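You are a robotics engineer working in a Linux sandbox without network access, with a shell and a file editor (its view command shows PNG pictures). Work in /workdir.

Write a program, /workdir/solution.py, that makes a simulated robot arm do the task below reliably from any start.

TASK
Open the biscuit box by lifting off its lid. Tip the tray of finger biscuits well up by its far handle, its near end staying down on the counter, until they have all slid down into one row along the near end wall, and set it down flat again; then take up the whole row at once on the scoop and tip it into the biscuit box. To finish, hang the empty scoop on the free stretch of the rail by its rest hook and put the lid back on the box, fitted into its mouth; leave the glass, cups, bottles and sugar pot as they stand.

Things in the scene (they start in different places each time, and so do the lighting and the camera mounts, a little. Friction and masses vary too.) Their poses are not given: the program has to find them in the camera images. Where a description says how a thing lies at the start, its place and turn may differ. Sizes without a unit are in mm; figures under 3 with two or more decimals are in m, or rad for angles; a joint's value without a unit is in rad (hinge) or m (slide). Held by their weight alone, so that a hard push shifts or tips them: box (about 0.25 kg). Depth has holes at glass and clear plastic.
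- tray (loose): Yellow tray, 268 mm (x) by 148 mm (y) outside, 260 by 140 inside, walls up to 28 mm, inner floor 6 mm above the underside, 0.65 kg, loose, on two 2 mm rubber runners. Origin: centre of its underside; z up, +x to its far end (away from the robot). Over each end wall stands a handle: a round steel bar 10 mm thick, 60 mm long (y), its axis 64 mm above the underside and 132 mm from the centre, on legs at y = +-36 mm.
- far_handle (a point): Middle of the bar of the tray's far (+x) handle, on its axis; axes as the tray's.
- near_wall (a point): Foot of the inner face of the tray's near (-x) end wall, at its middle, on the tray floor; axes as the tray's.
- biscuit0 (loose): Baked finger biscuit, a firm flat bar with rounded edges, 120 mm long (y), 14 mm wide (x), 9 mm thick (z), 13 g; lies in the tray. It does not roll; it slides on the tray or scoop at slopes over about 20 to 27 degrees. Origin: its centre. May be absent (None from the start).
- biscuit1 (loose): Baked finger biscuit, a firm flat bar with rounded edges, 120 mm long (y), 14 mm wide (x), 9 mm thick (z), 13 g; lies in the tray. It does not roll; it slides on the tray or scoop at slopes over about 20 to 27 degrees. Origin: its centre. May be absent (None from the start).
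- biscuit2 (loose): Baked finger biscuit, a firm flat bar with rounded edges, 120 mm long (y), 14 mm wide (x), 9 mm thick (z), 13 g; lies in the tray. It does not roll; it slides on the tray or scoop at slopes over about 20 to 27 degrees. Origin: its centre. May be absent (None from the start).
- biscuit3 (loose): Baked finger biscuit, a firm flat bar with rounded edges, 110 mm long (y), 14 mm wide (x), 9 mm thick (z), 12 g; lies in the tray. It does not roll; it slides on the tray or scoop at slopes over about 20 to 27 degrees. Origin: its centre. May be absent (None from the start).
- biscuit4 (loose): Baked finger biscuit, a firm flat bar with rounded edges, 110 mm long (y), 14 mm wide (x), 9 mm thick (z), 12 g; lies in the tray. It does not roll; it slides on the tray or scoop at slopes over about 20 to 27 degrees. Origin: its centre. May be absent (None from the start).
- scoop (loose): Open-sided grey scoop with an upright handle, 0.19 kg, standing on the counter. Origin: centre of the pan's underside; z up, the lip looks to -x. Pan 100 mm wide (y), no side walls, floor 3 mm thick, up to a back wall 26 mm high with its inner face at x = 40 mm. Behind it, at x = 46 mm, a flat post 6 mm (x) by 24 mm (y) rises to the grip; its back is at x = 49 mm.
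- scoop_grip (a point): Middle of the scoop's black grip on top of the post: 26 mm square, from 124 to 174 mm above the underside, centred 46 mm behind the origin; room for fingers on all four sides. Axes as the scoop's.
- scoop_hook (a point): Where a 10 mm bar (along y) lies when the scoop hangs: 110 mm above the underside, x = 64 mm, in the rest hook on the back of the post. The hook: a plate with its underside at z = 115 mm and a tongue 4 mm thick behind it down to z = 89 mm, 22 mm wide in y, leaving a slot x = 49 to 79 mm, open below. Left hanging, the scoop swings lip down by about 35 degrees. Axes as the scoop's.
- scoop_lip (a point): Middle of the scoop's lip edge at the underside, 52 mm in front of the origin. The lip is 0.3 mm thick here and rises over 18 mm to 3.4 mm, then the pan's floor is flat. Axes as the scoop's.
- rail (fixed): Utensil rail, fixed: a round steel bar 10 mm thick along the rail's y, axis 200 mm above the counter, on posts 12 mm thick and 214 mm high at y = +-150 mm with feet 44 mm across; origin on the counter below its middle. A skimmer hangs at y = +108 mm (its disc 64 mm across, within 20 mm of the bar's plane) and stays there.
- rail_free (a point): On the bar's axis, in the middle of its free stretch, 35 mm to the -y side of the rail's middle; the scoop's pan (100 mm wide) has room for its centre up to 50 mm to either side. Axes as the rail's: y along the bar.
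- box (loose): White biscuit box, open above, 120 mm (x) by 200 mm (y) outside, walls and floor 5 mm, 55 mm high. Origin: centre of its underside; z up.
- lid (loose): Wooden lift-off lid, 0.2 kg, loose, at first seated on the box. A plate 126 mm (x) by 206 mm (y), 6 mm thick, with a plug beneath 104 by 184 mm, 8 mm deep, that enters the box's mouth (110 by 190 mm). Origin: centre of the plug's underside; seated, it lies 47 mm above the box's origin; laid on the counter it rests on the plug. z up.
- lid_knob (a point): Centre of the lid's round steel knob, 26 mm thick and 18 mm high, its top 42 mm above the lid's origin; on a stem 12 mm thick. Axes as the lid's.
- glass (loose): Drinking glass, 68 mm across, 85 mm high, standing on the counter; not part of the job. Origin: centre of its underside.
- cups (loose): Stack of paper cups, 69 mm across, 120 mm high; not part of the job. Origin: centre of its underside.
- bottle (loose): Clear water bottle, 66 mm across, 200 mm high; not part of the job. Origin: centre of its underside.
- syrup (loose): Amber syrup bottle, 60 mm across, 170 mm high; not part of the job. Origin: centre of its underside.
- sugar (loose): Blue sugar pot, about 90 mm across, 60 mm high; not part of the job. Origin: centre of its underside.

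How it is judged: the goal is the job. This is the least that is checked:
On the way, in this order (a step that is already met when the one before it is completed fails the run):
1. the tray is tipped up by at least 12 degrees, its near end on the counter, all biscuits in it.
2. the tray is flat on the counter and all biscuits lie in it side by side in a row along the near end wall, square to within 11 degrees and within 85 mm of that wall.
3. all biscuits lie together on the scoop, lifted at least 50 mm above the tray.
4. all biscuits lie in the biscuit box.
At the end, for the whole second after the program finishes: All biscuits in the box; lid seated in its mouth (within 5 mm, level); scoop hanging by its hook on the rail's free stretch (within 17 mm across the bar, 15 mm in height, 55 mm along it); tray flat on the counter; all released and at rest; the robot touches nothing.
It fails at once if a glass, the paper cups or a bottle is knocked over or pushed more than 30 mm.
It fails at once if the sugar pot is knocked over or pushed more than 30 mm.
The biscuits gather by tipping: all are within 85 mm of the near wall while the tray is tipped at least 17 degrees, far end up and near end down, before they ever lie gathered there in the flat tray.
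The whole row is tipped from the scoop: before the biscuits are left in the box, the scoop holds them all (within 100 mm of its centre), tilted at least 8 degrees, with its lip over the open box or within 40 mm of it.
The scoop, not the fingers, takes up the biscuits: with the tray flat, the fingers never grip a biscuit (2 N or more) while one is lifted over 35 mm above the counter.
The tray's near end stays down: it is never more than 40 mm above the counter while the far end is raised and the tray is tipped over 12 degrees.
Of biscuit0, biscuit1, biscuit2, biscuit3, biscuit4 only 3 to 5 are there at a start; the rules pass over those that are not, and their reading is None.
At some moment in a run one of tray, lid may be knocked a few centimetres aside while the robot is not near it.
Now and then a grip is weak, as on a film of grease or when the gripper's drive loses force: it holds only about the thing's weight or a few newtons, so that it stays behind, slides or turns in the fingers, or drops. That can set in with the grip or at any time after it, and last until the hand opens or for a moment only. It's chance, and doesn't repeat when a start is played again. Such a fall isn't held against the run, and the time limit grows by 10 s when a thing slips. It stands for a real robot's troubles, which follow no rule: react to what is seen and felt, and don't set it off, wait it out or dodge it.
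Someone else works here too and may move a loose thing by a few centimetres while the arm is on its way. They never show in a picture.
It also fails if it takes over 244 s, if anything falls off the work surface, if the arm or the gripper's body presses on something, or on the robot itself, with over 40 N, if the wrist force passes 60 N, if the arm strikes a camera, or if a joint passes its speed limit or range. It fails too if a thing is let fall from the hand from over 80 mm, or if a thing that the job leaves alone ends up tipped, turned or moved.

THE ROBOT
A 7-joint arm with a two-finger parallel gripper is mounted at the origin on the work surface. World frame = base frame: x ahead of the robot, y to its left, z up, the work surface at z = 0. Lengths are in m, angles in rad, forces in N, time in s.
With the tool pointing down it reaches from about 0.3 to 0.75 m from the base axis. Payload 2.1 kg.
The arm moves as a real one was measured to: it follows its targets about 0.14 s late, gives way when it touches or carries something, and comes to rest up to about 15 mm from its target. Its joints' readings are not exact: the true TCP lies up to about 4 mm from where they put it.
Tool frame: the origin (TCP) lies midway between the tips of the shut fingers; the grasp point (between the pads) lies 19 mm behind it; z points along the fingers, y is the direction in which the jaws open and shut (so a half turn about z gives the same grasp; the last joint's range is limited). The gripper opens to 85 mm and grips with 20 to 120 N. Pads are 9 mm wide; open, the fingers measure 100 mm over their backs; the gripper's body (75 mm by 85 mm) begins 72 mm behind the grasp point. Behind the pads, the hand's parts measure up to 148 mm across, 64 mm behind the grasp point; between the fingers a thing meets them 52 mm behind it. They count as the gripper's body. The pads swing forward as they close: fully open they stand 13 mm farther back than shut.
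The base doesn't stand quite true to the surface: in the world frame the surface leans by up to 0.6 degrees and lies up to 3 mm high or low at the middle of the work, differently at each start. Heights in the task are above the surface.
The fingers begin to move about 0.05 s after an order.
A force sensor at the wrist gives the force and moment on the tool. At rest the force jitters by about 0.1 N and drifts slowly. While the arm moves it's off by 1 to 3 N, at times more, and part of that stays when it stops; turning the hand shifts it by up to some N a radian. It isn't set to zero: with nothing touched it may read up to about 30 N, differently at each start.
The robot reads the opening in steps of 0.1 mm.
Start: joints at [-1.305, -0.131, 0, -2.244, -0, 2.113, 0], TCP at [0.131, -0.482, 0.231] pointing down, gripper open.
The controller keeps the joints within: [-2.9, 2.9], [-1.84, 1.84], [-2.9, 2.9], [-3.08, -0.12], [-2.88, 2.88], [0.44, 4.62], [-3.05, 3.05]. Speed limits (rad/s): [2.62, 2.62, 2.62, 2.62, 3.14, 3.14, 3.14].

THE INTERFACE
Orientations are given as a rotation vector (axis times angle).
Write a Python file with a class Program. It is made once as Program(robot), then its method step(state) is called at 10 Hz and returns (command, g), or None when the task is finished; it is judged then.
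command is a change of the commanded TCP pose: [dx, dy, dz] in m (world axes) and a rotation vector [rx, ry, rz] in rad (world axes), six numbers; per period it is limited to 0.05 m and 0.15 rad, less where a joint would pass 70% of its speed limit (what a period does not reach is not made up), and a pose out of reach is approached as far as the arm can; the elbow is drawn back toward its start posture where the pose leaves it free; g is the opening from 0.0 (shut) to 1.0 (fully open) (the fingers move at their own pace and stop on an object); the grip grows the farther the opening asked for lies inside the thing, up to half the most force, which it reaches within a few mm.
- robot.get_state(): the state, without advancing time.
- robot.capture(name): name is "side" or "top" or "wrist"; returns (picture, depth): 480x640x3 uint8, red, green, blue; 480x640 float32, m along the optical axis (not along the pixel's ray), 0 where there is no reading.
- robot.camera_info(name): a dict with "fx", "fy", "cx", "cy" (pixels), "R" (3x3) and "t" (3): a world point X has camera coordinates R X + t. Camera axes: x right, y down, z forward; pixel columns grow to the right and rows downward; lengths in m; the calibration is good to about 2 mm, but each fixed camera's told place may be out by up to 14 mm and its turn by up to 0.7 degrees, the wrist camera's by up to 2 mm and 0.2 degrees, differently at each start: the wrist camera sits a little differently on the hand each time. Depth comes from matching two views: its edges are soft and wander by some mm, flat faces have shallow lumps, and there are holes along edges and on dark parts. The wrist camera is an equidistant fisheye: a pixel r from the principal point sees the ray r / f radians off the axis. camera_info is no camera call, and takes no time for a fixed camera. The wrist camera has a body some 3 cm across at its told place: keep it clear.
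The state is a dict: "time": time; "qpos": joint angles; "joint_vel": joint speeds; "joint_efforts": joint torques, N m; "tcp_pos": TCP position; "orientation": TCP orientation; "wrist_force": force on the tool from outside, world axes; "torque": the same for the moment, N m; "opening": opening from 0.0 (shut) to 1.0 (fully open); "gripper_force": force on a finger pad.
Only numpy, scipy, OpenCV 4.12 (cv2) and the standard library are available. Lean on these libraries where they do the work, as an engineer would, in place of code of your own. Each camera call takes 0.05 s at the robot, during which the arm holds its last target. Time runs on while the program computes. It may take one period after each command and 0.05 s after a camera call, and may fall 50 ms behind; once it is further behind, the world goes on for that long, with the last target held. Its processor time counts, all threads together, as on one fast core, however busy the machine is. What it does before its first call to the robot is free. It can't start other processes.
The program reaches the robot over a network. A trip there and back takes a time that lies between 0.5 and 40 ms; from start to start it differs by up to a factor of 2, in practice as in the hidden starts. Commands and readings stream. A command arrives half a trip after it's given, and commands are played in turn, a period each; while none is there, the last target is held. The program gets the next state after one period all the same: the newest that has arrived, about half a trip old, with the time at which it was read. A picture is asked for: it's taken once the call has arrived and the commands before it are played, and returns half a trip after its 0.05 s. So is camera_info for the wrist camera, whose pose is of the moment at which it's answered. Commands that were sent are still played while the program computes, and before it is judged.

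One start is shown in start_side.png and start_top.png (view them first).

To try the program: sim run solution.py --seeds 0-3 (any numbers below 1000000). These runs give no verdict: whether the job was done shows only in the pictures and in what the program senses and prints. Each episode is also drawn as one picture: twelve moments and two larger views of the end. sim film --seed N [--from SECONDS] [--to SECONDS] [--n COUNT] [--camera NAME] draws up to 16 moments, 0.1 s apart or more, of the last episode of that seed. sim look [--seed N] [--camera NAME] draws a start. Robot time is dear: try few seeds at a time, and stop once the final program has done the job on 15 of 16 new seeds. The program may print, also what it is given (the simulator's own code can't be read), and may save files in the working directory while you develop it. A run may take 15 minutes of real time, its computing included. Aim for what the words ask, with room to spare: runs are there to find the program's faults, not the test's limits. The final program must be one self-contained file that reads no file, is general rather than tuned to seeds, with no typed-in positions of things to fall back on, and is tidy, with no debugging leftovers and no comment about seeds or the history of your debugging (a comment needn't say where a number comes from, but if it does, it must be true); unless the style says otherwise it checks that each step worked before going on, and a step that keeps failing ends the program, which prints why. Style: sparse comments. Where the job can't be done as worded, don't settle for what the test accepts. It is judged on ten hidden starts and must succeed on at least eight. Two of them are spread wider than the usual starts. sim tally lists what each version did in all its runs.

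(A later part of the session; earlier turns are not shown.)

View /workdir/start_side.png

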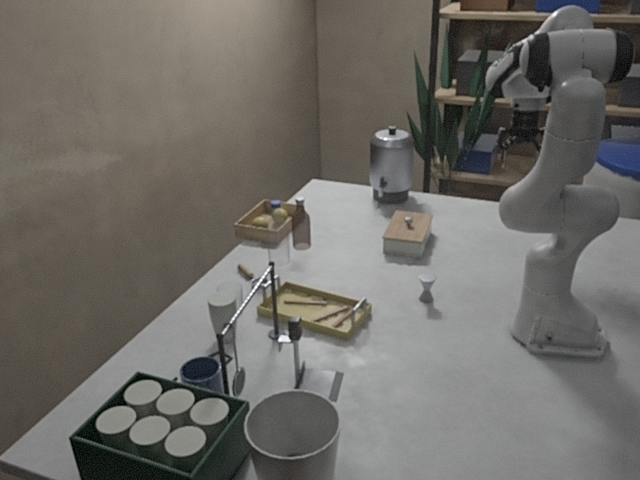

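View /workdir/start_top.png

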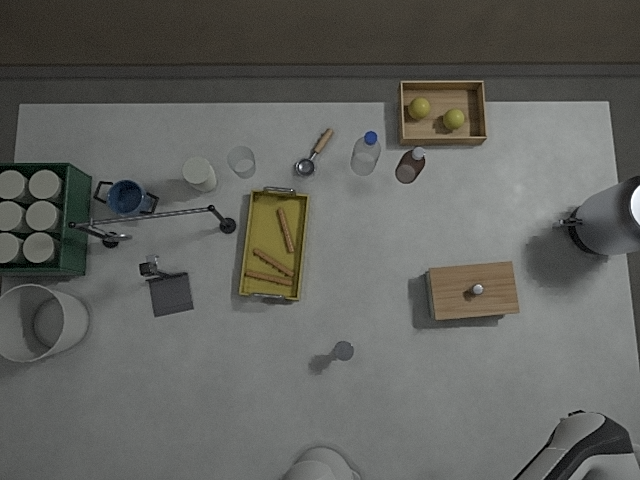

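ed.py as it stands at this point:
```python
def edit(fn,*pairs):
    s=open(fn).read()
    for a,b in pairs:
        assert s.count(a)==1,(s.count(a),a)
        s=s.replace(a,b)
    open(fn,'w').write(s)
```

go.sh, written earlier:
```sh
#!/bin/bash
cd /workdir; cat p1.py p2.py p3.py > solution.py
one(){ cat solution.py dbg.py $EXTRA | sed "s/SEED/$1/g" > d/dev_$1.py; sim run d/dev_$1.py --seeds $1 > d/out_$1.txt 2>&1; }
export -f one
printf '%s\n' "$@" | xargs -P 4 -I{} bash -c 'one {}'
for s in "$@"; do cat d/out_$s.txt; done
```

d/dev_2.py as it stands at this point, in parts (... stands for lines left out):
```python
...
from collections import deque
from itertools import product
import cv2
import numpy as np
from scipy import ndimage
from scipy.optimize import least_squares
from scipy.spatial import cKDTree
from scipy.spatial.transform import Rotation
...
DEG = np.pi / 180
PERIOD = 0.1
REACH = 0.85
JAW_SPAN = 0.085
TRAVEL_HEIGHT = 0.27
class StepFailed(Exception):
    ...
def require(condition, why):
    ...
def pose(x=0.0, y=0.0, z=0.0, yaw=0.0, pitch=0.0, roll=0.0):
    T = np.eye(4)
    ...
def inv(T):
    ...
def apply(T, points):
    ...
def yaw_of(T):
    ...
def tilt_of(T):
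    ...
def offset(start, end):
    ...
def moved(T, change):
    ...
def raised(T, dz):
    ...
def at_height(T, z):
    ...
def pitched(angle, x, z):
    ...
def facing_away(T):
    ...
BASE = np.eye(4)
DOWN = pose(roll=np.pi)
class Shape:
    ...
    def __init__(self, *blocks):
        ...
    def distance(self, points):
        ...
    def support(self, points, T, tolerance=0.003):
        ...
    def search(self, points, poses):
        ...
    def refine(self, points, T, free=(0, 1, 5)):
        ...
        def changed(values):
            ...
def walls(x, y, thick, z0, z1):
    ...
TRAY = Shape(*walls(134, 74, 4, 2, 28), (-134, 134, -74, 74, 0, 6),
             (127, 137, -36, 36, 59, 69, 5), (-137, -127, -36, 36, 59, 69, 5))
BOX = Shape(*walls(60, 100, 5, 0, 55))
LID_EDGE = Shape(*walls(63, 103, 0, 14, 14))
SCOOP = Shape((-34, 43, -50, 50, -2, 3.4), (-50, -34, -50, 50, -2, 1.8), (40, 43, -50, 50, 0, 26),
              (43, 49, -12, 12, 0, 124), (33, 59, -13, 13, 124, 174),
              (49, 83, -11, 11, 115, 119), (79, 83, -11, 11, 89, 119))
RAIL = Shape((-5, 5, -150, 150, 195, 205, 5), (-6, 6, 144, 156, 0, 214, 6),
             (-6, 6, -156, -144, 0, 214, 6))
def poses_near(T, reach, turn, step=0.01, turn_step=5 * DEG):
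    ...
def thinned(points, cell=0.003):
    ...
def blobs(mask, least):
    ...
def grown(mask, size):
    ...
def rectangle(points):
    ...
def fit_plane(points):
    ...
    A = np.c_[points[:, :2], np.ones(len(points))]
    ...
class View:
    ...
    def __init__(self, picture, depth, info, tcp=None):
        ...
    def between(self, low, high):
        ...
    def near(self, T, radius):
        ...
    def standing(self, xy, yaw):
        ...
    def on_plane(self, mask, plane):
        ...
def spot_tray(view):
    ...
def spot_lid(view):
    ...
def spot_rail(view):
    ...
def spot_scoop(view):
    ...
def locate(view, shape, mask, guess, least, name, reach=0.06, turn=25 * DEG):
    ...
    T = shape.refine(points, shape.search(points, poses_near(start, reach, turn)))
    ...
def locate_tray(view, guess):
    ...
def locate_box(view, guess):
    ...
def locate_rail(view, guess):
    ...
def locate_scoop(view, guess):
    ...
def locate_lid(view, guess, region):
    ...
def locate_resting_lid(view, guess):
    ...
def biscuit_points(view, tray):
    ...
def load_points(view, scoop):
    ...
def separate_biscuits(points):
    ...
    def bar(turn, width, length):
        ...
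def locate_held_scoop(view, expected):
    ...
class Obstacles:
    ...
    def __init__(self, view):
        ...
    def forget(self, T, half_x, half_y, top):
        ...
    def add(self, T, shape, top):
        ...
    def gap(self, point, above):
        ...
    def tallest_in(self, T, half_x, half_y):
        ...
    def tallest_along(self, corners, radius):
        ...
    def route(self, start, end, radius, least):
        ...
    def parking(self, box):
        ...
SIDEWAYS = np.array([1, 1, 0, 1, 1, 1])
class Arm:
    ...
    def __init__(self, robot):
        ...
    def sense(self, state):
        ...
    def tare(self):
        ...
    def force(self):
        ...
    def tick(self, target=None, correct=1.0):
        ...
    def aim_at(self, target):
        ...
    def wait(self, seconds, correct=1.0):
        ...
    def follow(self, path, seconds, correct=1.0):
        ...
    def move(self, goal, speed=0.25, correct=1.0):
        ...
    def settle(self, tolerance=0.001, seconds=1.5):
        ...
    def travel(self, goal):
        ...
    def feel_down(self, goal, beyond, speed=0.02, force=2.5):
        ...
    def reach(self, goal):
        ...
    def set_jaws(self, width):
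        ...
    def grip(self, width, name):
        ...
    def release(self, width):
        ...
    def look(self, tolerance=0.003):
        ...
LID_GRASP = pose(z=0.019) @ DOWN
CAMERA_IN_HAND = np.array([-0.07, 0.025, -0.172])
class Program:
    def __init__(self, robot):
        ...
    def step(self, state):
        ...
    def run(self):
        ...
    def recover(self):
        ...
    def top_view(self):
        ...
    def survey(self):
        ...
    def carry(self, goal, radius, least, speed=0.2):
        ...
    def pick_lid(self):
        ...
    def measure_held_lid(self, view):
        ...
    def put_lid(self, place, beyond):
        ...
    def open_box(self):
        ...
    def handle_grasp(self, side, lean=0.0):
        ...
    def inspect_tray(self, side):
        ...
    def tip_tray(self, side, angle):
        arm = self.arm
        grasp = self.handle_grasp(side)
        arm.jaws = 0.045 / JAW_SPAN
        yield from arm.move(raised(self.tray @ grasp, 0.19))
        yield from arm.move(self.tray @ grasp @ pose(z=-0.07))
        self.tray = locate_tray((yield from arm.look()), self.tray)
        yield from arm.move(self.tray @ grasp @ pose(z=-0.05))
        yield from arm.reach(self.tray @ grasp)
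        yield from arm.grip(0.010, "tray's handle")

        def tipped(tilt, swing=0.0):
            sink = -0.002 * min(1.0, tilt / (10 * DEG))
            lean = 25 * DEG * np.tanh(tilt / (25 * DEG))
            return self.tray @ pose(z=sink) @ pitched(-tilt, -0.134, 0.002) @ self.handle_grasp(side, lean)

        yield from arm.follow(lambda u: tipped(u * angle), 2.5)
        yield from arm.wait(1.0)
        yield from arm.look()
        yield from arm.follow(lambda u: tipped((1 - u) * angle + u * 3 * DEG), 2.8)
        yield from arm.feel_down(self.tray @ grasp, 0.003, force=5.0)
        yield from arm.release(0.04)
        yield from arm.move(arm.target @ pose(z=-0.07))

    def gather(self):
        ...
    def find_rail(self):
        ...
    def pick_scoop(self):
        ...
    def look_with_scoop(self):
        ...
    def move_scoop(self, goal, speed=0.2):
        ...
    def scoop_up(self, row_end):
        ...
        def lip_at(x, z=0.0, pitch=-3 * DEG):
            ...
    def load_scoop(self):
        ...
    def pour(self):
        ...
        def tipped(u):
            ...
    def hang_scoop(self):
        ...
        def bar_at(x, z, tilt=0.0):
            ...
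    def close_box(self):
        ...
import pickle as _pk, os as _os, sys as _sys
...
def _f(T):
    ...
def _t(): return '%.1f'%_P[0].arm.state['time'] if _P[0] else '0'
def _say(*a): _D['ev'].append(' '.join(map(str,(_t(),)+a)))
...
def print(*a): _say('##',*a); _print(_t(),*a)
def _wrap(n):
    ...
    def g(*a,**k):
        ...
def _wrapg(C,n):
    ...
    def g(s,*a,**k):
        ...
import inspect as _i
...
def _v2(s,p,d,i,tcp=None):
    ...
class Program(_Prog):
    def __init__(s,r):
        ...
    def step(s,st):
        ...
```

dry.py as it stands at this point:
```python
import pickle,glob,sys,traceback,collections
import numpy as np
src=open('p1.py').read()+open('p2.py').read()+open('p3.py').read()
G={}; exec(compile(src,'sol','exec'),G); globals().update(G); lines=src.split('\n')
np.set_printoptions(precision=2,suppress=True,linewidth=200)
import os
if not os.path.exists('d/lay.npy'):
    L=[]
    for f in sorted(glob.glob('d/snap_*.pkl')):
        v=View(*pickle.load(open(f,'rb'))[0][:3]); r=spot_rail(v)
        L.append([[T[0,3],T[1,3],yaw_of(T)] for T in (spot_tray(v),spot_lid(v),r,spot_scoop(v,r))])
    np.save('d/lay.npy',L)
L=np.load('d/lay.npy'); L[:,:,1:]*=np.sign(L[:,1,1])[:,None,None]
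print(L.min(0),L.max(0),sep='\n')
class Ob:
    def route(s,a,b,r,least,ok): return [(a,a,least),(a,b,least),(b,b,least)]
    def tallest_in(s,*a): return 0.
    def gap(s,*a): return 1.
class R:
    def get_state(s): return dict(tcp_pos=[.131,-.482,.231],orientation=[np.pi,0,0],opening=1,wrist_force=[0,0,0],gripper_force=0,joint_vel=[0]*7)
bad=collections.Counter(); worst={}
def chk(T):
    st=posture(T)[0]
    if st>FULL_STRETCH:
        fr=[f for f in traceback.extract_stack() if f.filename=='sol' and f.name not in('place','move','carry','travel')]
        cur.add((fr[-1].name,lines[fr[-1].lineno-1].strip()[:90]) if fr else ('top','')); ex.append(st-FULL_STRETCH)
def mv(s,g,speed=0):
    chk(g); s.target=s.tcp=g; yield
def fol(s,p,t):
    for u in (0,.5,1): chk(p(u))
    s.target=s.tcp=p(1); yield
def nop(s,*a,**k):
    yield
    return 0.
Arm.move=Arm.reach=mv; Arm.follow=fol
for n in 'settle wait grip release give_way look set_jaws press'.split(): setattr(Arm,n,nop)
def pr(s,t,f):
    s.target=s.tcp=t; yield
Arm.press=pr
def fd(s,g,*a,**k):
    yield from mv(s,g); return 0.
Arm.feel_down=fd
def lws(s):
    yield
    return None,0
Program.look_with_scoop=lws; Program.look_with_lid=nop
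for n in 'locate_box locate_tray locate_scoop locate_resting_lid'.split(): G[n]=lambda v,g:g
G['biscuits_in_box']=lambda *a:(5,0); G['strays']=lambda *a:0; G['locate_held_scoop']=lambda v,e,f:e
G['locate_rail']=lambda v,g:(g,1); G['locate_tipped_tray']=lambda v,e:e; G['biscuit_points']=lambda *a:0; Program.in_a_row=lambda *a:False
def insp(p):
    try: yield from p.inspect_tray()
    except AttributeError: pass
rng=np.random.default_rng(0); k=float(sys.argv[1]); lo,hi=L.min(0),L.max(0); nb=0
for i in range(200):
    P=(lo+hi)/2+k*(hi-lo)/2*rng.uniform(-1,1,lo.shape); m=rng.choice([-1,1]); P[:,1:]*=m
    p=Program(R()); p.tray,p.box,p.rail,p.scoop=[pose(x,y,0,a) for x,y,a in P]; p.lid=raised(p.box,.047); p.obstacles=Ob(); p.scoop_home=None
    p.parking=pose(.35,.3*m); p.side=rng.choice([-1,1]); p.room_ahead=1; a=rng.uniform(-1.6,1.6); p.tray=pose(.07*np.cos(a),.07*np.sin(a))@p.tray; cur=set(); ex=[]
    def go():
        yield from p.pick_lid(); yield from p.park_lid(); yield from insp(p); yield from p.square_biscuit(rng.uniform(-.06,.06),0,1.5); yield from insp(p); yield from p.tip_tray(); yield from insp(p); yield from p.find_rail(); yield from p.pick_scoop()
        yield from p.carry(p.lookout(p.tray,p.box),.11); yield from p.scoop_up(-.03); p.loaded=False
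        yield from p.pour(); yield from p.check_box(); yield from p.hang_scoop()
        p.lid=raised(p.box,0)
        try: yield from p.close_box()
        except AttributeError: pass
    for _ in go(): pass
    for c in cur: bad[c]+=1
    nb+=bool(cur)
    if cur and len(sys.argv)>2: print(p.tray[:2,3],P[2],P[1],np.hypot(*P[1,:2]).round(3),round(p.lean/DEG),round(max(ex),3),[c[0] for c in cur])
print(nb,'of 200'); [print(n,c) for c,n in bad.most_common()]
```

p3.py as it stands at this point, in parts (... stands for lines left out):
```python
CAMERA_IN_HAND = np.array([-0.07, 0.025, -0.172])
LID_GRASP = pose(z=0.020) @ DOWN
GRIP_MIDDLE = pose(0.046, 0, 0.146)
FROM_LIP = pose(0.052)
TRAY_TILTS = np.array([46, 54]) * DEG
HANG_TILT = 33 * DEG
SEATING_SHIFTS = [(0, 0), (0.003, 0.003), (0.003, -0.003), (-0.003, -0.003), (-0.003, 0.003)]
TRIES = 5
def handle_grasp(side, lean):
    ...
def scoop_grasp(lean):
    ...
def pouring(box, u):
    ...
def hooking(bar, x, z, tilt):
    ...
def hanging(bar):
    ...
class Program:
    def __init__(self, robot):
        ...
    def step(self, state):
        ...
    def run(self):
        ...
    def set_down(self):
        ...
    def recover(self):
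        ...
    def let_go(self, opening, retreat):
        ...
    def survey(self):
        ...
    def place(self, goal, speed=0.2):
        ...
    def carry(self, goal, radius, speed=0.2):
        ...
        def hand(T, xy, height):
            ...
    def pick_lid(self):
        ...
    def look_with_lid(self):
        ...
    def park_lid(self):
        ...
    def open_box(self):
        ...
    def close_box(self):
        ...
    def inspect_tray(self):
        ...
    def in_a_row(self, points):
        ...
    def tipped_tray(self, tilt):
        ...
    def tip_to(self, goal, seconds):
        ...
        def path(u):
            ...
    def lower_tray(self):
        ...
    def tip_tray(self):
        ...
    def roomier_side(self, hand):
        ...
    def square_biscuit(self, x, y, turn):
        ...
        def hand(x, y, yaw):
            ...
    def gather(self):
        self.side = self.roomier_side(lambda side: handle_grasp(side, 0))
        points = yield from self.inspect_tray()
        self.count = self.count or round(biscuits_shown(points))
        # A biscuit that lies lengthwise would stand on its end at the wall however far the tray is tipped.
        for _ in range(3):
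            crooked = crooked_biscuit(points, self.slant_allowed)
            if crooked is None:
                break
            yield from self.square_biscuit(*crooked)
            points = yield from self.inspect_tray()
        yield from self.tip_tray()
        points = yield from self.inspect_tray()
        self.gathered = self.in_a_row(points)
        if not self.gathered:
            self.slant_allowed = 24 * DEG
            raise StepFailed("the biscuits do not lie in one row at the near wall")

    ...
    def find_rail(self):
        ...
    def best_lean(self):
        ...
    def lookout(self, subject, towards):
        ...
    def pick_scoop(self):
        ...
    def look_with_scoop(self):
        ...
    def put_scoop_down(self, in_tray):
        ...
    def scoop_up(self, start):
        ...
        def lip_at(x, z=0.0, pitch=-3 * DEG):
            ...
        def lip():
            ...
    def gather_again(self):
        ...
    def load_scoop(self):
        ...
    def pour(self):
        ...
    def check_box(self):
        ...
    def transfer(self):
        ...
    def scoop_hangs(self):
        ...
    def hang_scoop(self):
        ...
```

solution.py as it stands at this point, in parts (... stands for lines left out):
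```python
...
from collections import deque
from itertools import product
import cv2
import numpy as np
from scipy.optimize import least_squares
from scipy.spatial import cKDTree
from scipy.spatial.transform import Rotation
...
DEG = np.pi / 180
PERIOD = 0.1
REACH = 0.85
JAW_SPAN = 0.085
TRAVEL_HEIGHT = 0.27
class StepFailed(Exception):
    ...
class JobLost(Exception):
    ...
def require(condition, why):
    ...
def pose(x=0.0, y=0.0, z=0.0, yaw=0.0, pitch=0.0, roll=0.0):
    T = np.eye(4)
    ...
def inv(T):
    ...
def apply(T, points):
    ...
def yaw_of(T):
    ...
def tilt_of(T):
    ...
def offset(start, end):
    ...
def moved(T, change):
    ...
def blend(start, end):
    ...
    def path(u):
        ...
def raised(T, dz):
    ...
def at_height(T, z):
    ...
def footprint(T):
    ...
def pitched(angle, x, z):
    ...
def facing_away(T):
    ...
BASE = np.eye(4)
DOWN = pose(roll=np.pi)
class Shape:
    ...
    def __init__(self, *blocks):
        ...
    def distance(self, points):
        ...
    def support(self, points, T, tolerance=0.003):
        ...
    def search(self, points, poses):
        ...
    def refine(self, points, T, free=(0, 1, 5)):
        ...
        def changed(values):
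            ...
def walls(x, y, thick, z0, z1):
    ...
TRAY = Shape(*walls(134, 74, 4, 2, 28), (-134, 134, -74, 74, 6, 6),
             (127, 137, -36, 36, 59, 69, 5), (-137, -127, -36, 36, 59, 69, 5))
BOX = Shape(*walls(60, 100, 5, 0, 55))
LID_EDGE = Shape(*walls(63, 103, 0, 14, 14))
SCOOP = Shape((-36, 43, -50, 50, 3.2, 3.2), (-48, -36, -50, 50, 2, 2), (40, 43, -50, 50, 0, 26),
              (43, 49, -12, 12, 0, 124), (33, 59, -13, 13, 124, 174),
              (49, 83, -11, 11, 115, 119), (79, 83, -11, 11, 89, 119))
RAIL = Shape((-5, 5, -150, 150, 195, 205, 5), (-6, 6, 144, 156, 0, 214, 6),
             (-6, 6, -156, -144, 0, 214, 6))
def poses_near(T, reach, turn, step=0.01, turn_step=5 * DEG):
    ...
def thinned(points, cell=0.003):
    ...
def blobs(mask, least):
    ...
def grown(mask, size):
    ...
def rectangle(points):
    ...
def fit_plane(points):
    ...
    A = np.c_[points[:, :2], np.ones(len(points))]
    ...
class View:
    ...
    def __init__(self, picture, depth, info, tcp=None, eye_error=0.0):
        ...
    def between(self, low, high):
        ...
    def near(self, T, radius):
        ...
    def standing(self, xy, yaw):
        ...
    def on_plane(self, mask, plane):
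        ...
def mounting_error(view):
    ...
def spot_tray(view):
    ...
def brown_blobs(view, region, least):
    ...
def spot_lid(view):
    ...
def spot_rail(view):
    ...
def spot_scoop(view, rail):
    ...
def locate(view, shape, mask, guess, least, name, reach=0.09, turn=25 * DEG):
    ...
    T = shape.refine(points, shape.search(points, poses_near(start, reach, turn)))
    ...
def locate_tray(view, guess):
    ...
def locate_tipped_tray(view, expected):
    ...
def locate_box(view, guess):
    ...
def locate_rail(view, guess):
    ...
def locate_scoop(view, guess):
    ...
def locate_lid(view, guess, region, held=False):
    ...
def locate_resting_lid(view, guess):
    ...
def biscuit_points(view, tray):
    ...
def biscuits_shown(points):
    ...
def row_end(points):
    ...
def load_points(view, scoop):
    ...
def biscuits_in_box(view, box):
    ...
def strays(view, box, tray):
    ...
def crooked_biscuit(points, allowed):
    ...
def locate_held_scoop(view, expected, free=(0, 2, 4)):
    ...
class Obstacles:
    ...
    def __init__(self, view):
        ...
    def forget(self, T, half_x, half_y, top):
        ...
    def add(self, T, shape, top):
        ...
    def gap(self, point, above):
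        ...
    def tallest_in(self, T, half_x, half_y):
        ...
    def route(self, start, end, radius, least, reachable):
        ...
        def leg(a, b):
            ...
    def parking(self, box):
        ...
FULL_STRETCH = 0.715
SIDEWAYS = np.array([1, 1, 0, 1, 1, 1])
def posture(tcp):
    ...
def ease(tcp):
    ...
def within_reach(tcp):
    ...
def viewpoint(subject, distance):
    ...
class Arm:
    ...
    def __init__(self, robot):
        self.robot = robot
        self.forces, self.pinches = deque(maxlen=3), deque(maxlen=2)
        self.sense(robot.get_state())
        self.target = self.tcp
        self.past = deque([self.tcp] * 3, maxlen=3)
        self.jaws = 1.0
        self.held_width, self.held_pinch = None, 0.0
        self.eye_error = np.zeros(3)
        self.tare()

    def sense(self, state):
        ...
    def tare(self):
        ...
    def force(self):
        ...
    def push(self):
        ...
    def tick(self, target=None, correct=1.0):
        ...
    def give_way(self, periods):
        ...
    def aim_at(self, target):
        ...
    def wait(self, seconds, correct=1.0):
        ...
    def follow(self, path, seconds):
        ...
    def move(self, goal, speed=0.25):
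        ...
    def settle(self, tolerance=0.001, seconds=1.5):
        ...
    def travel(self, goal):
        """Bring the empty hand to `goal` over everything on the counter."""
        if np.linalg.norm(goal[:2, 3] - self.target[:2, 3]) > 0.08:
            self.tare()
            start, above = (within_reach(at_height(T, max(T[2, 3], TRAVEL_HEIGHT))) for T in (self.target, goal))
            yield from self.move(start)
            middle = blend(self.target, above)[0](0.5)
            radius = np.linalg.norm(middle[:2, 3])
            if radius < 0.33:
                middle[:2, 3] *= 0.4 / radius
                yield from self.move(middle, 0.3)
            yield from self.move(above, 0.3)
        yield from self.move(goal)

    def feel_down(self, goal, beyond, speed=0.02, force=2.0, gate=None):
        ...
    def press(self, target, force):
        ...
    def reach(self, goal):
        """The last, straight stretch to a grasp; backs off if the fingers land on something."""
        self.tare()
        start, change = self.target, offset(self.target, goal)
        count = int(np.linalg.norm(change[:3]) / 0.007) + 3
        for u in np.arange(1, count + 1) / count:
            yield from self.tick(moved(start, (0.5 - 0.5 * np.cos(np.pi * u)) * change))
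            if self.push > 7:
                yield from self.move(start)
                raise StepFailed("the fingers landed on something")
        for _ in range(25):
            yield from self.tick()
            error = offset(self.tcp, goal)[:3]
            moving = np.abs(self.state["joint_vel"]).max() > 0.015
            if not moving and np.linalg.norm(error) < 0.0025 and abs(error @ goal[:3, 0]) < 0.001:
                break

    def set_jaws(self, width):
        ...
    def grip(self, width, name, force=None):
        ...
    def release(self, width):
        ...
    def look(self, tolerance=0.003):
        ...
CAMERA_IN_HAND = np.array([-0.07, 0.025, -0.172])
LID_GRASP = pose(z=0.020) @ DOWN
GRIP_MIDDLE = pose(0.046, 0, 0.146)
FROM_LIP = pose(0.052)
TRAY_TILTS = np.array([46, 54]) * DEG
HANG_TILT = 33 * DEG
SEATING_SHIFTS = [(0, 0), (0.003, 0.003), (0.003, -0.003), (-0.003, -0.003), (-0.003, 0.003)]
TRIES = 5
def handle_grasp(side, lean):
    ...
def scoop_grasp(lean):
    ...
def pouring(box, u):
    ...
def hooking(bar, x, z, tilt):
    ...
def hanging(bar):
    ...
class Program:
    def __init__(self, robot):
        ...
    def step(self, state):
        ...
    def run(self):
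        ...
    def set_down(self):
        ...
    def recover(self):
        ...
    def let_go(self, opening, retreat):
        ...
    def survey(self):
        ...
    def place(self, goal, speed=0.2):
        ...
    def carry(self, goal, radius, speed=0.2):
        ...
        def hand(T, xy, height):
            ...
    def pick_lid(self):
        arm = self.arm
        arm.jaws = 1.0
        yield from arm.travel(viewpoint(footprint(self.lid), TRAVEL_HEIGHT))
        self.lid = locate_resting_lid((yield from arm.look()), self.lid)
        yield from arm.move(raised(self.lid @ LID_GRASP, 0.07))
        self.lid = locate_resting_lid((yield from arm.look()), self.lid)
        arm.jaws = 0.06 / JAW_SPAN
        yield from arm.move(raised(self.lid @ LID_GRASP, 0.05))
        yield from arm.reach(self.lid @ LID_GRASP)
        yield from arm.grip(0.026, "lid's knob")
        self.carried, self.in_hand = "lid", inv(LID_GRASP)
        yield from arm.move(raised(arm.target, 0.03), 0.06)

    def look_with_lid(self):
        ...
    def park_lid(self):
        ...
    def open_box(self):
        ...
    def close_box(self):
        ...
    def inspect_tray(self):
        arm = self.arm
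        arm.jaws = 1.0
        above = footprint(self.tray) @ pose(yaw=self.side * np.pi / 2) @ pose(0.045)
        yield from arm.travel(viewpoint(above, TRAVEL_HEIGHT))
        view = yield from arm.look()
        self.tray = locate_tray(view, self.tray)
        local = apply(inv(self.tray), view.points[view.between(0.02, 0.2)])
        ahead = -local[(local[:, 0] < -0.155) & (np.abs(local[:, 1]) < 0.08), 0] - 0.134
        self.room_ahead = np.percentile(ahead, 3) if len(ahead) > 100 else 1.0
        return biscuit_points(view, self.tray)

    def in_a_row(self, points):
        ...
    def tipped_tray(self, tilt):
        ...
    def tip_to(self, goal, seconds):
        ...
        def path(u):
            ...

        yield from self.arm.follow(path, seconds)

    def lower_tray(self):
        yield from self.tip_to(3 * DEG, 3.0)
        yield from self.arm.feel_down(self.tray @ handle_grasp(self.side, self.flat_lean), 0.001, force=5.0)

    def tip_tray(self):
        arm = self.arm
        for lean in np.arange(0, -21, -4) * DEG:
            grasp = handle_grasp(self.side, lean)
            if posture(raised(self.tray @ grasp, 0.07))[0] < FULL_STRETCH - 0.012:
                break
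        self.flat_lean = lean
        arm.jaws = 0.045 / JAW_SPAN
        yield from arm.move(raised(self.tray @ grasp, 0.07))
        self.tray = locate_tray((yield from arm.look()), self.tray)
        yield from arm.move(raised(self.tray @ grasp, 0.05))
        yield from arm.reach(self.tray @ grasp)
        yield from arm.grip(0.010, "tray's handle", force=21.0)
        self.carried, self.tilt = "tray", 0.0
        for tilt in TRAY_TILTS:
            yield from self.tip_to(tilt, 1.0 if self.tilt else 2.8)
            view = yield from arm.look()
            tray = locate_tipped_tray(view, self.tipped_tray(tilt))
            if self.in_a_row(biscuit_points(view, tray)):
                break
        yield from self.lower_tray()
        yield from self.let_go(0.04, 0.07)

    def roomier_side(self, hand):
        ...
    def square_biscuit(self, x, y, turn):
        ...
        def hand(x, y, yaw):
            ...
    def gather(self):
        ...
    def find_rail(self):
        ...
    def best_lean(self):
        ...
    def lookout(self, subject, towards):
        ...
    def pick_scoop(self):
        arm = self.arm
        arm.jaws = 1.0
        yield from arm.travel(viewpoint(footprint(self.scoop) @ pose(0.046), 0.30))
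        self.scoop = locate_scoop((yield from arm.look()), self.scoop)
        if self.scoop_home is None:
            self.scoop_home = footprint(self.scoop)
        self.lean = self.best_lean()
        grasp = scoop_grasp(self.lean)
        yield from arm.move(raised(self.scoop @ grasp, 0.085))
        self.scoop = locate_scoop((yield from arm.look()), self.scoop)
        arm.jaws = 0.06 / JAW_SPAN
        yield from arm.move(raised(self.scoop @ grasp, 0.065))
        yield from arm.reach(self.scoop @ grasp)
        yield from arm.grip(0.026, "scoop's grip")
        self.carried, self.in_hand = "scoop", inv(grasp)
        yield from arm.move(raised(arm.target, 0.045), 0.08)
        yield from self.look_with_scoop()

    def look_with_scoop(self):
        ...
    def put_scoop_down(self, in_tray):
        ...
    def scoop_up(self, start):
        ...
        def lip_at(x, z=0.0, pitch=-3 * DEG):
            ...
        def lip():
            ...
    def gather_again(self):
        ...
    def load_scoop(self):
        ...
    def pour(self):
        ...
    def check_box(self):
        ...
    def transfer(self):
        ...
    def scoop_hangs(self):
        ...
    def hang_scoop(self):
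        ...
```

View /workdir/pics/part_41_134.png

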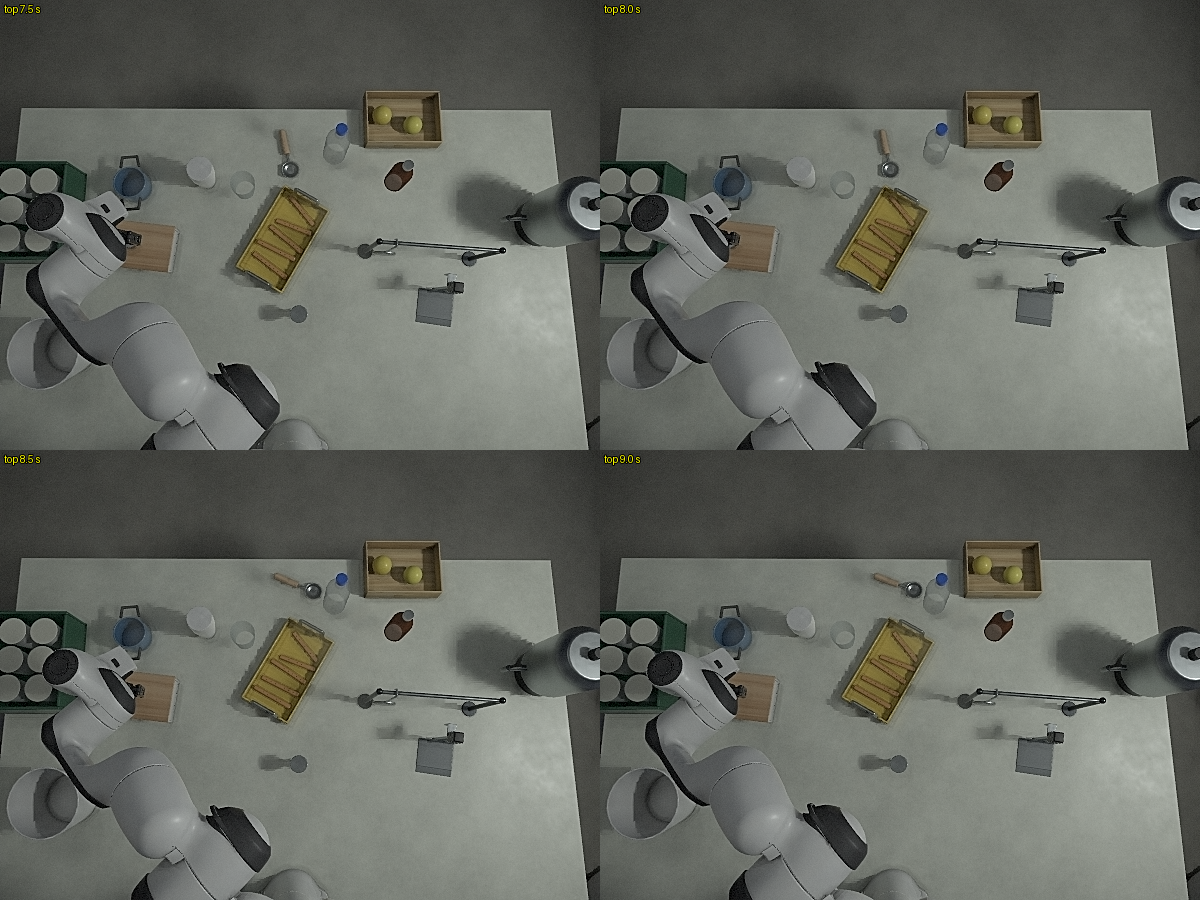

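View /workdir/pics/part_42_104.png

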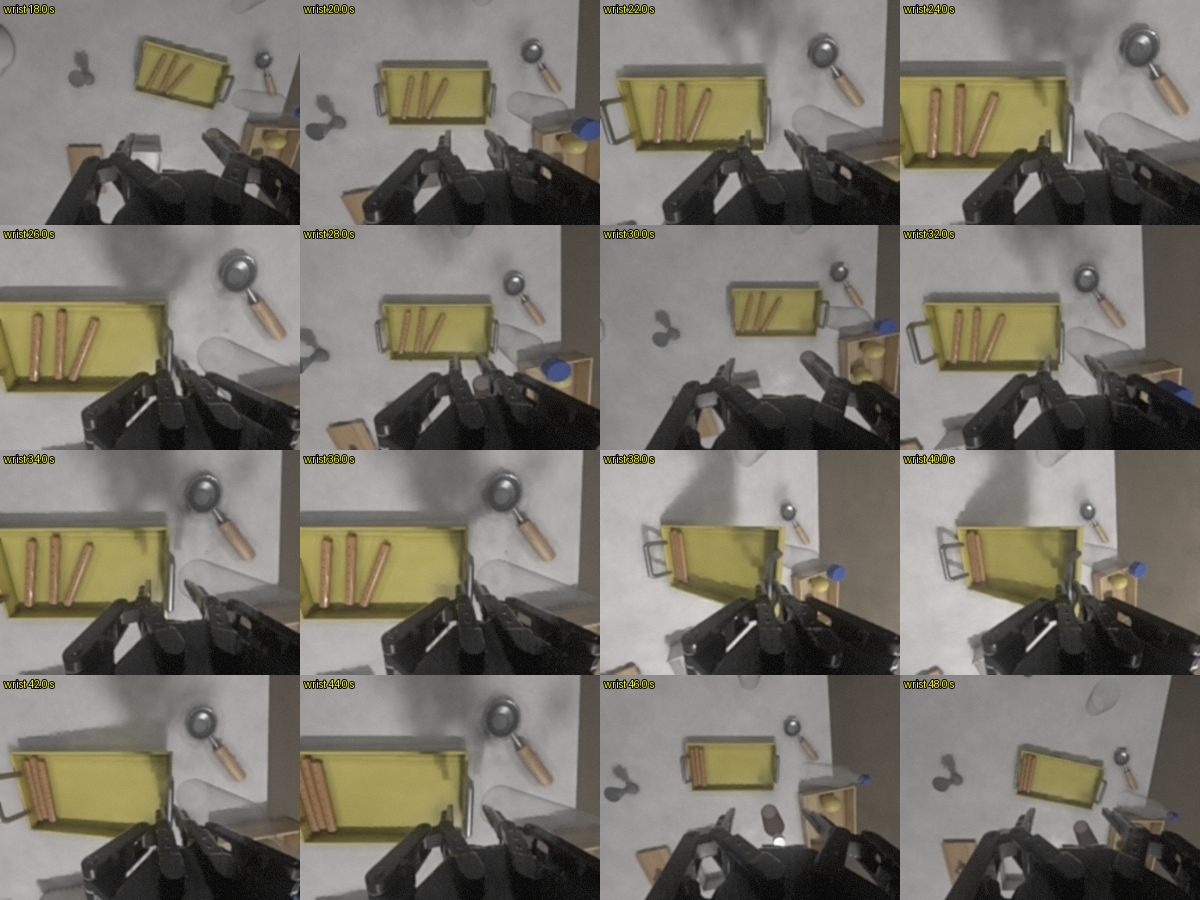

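```bash
cd /workdir && cp solution.py d/v43.py && python3 - <<'E'
from ed import edit
edit('p2.py',
('''        """Bring the empty hand to `goal` over everything on the counter."""''','''        """Bring the empty hand to `goal` over everything on the counter; it opens once it is clear."""'''),
('''            yield from self.move(start)
            middle''','''            yield from self.move(start)
            self.jaws = 1.0
            middle'''),
('''            yield from self.move(above, 0.3)
        yield from self.move(goal)
''','''            yield from self.move(above, 0.3)
        self.jaws = 1.0
        yield from self.move(goal)
'''))
edit('p3.py',
('''        arm.jaws = 1.0
        yield from arm.travel(viewpoint(footprint(self.lid)''','''        yield from arm.travel(viewpoint(footprint(self.lid)'''),
('''        arm.jaws = 1.0
        above =''','''        above ='''),
('''        arm.jaws = 1.0
        yield from arm.travel(viewpoint(footprint(self.scoop)''','''        yield from arm.travel(viewpoint(footprint(self.scoop)'''),
('''    def tip_tray(self):
        arm = self.arm
        for lean in np.arange(0, -21, -4) * DEG:
            grasp = handle_grasp(self.side, lean)
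            if posture(raised(self.tray @ grasp, 0.07))[0] < FULL_STRETCH - 0.012:
                break
        self.flat_lean = lean
''','''    def handle_lean(self):
        """The least lean toward the robot that reaches the far handle and clears what stands behind it."""
        for lean in np.arange(0, -25, -4) * DEG:
            hand = self.tray @ handle_grasp(self.side, lean)
            knuckle = apply(hand, [0, 0.07 * self.side, -0.083])
            if posture(hand)[0] < FULL_STRETCH - 0.016 and self.obstacles.gap(knuckle, 0.08) > 0.045:
                break
        return lean

    def tip_tray(self):
        arm = self.arm
        self.flat_lean = self.handle_lean()
        grasp = handle_grasp(self.side, self.flat_lean)
'''),
('yield from arm.move(raised(self.tray @ grasp, 0.07))','yield from arm.move(self.tray @ grasp @ pose(z=-0.07))'),
('yield from arm.move(raised(self.tray @ grasp, 0.05))','yield from arm.move(self.tray @ grasp @ pose(z=-0.05))'))
E
cat p1.py p2.py p3.py > solution.py; grep -n "jaws = 1.0" solution.py; python3 - <<'E'
import pickle,glob
from solution import *
np.set_printoptions(precision=3,suppress=True,linewidth=200)
for s in(-1,1): print(apply(handle_grasp(s,0),[0,.07*s,-.083]),apply(handle_grasp(s,-24*DEG),[0,.07*s,-.083]))
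I=[];o=[]
for f in sorted(glob.glob('d/snap_*.pkl')):
    c=pickle.load(open(f,'rb'))[0]; v=View(*c[:3]); p=Program.__new__(Program); p.tray=spot_tray(v); p.obstacles=Obstacles(v); p.side=1
    o.append((round(p.handle_lean()/DEG),round(1e3*p.obstacles.gap(apply(p.tray,[.202,0,0]),.08))))
    if len(I)<6:
        im=c[0][...,::-1].copy(); P=p.obstacles.points; P=P[P[:,2]>.08]*[1,1,0]; q=P@np.array(c[2]['R']).T+c[2]['t']
        for u,w in q[:,:2]/q[:,2:]*c[2]['fx']+[c[2]['cx'],c[2]['cy']]: cv2.circle(im,(int(u),int(w)),1,(0,0,255),-1)
        I.append(im[60:330])
print(o); cv2.imwrite('m.png',np.vstack([np.hstack(I[i:i+2]) for i in(0,2,4)]))
E
sed -i "s/    def gap(s,\*a): return 1./    def gap(s,*a): return float(rng.random()<.2)/" dry.py; python3 dry.py 1.0 | tail -n +9
```

View /workdir/m.png

```text
629:        self.jaws = 1.0
717:            self.jaws = 1.0
724:        self.jaws = 1.0
[0.202 0.    0.126] [0.171 0.    0.149]
[ 0.202 -0.     0.126] [ 0.171 -0.     0.149]
[(0, 108), (0, 62), (-24, 9), (0, 112), (-24, 42), (0, 75), (0, 114), (-20, 38), (0, 58), (0, 50), (0, 113), (0, 96), (0, 72), (0, 55), (0, 74), (-20, 33), (-20, 22), (-12, 34), (0, 94), (0, 116), (0, 49), (0, 56), (-12, 32), (0, 88), (-12, 37), (-8, 42), (0, 139), (0, 128), (-24, 6), (-8, 39), (0, 61), (-24, 5), (0, 100), (-8, 40), (-8, 43), (0, 59), (-4, 45)]
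0 of 200
```

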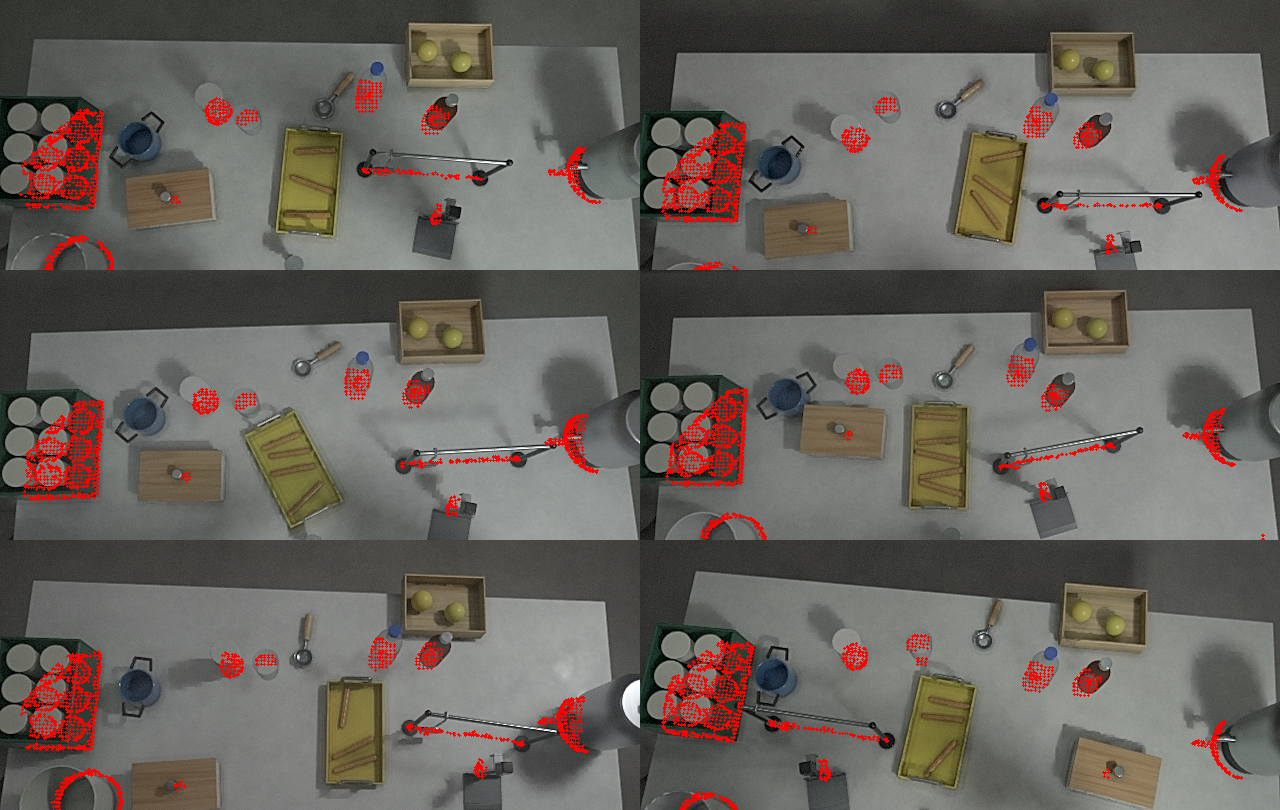

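```bash
cd /workdir && python3 - <<'E'
from ed import edit
edit('p3.py',
('''            hand = self.tray @ handle_grasp(self.side, lean)
            knuckle = apply(hand, [0, 0.07 * self.side, -0.083])''','''            hand = self.tray @ handle_grasp(1, lean)
            knuckle = apply(hand, [0, 0.07, -0.083])'''),
('lambda side: handle_grasp(side, 0))','lambda side: handle_grasp(side, self.handle_lean()))'))
open('x6.py','w').write('''
_hl=_Prog.handle_lean
def _h2(s):
    r=_hl(s) if SEED!=127 else -24*DEG
    _say('handle lean',round(r/DEG)); return r
_Prog.handle_lean=_h2
''')
E
EXTRA=x6.py ./go.sh 104 14 131 127 | grep -v "drawn\|1 run\|printed:"; for s in 104 14 131 127; do echo == $s; sed -n '/> gather/,/> find_rail/p' d/run_$s.txt | grep -E "lean|tipped|feel|grip|reach|!!|##|locate_tray" | cut -c1-130; done; sim tally | tail -4
```

```text
seed 104: ran (146.54 s, 4.79 s of it while the program computed)
  peaks (forces smoothed over 0.04 s; joint_speed as a share of its limit): {'wrist_N': 5.94, 'joint_speed': 0.55}; upsets: ['tray knocked at 35.8 s']
    37.9 gather, try 1: the biscuits do not lie in one row at the near wall
    145.1 The biscuits are in the closed box and the scoop hangs on the rail.
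seed 14: ran (124.47 s, 4.3 s of it while the program computed)
  peaks (forces smoothed over 0.04 s; joint_speed as a share of its limit): {'wrist_N': 7.53, 'joint_speed': 0.47}; upsets: ['lid knocked at 42.7 s']
    122.9 The biscuits are in the closed box and the scoop hangs on the rail.
seed 131: ran (130.44 s, 4.53 s of it while the program computed)
  peaks (forces smoothed over 0.04 s; joint_speed as a share of its limit): {'wrist_N': 11.58, 'joint_speed': 0.55}; upsets: ['tray knocked at 51.8 s']
    110.1 close_box, try 1: the grip has gone weak
    110.8 On the way down, the thing slipped out of the fingers.
    128.9 The biscuits are in the closed box and the scoop hangs on the rail.
seed 127: ran (131.34 s, 4.29 s of it while the program computed)
  peaks (forces smoothed over 0.04 s; joint_speed as a share of its limit): {'wrist_N': 9.07, 'joint_speed': 0.52}; upsets: ['lid knocked at 25.7 s']
    27.9 gather, try 1: the thing slipped out of the fingers
    129.9 The biscuits are in the closed box and the scoop hangs on the rail.
== 104
15.0 handle lean -24
15.0 handle lean -24
18.9 c5 locate_tray [582.4 -72.2  -0.4 -11.7   0.4   0.6]
18.9 handle lean -24
21.1 c6 locate_tray [581.6 -74.5  -0.4 -12.    0.3   0.5]
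25.0    reach None w 45.0 0 F [ 0.1 -0.3 -0.2] err [ 0.7 -0.1 -0.9  0.   0.1  0. ]
26.3    grip None w 8.1 23 F [ 0.7 -0.2  0.3] err [ 0.1  0.1 -1.5  0.   0.2 -0. ]
30.2 c7 locate_tipped_tray [537.1 -65.5  91.3 -12.2 -43.8   0.9] vs [-7.   0.3  2.2  0.2  1.9  0.3]
34.2    feel_down 7.2 w 8.1 22 F [-3.2  0.7  5.1] err [-0.8  0.6  0.   0.3  0.1 -0.3]
37.9 c8 locate_tray [632.8 -88.7  -0.9 -11.8   0.4   0.6]
37.9 ## gather, try 1: the biscuits do not lie in one row at the near wall
39.8 handle lean -24
39.8 handle lean -24
41.1 c9 locate_tray [633.2 -88.5  -0.2 -11.7   0.3   0.6]
41.1 handle lean -24
43.2 c10 locate_tray [632.  -91.1  -0.7 -11.8   0.3   0.5]
47.0    reach None w 45.0 0 F [ 0.1 -0.1 -0.3] err [ 1.  -0.1 -0.3 -0.  -0.1 -0. ]
48.3    grip None w 8.1 24 F [-0.1 -0.3  0.1] err [ 0.4  0.  -1.3 -0.   0.1 -0. ]
52.1 c11 locate_tipped_tray [586.8 -82.5  91.2 -12.5 -43.8   0.8] vs [-7.2 -0.   2.7 -0.1  1.9 -0.1]
57.0    feel_down 7.0 w 8.1 22 F [ 1.  -0.5  5.6] err [ 1.9 -0.5  0.   0.1  0.  -0.3]
60.6 c12 locate_tray [633.9 -88.4  -0.6 -11.6   0.3   0.6]
== 14
19.0 handle lean 0
19.0 handle lean 0
23.0 c5 locate_tray [576.  -60.5   0.8  -9.5  -0.1   0.3]
23.0 handle lean 0
25.1 c6 locate_tray [575.5 -60.9   1.8  -9.6  -0.1   0.3]
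27.9    reach None w 45.0 0 F [-0.2  0.1  0.2] err [-0.5  0.1  0.9  0.  -0.  -0. ]
29.2    grip None w 8.1 24 F [ 0.  -0.1  0.2] err [-0.9  0.2  0.3  0.  -0.   0. ]
33.1 c7 locate_tipped_tray [531.7 -54.8  94.7  -9.7 -45.8   0.2] vs [-4.6 -0.9  1.9  0.1  0.4 -0.1]
37.2    feel_down 2.5 w 8.1 23 F [-3.1  0.6  4.5] err [-1.2  0.1  0.   0.   0.1 -0. ]
40.9 c8 locate_tray [576.2 -60.4   1.1  -9.5  -0.1   0.2]
== 131
18.8 handle lean 0
18.8 handle lean 0
22.3 c5 locate_tray [565.9 -54.6   1.2  20.    0.1   0.5]
22.3 handle lean 0
24.5 c6 locate_tray [565.9 -56.3   0.6  20.    0.1   0.5]
26.3    reach None w 45.0 0 F [-0.1  0.2 -0.3] err [ 0.5  0.   0.5 -0.  -0.   0. ]
27.6    grip None w 8.1 24 F [-2.2  0.2  2.9] err [ 0.3 -0.1  0.6 -0.   0.   0. ]
31.5 c7 locate_tipped_tray [526.3 -71.7  94.6  19.2 -45.5   0.8] vs [-3.1 -0.1  1.6 -0.2  0.4 -0.1]
35.6    feel_down 2.4 w 8.1 23 F [-0.9 -0.1  2.1] err [-1.8  0.1  0.   0.1  0.2 -0. ]
39.2 c8 locate_tray [567.1 -54.9   1.1  19.7   0.1   0.5]
== 127
16.2 handle lean -24
16.2 handle lean -24
20.0 c5 locate_tray [555.8 -38.   -2.9  10.   -0.3   0.3]
20.0 handle lean -24
22.1 c6 locate_tray [555.4 -40.1  -2.7   9.9  -0.3   0.2]
25.7    reach None w 45.0 0 F [-0.1  0.   0.1] err [ 0.4 -0.4 -1.   0.1  0.1  0. ]
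27.0    grip None w 8.1 24 F [-0.3  0.   0.5] err [ 0.2  0.6 -1.6  0.3  0.2  0.1]
27.8 !! pinch 0.0 7.6
27.9 ## gather, try 1: the thing slipped out of the fingers
29.5 handle lean -24
29.5 handle lean -24
31.4 c7 locate_tray [555.  -38.4  -3.1  10.1  -0.3   0.3]
31.4 handle lean -24
33.6 c8 locate_tray [555.7 -40.   -3.    9.9  -0.3   0.2]
37.5    reach None w 45.0 0 F [ 0.5 -0.2 -0.5] err [-1.1 -0.6  1.  -0.1  0.1 -0. ]
38.8    grip None w 8.2 25 F [ 0.3 -0.1 -0.7] err [-0.3 -0.1  0.1 -0.   0.1  0. ]
42.7 c9 locate_tipped_tray [510.9 -47.   89.7   9.3 -44.8   0.2] vs [-5.2  1.1  2.5 -0.3  1.5 -0.4]
46.9    feel_down 5.6 w 8.1 23 F [-3.2  0.8  6.3] err [-0.7 -1.   0.  -0.1  0.2  0.1]
50.6 c10 locate_tray [558.7 -37.   -3.3  10.2  -0.3   0.3]
version 45, d/dev_104.py: 1 runs, on seeds 104; peak wrist force 6 N, highest fall 40 mm, largest shift of a thing to be left alone 32 mm
version 46, d/dev_131.py: 1 runs, on seeds 131; peak wrist force 12 N, highest fall 34 mm, largest shift of a thing to be left alone 5 mm
version 47, d/dev_127.py: 1 runs, on seeds 127; peak wrist force 9 N, highest fall 35 mm, largest shift of a thing to be left alone 0 mm
The program as it stands hasn't run.
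```

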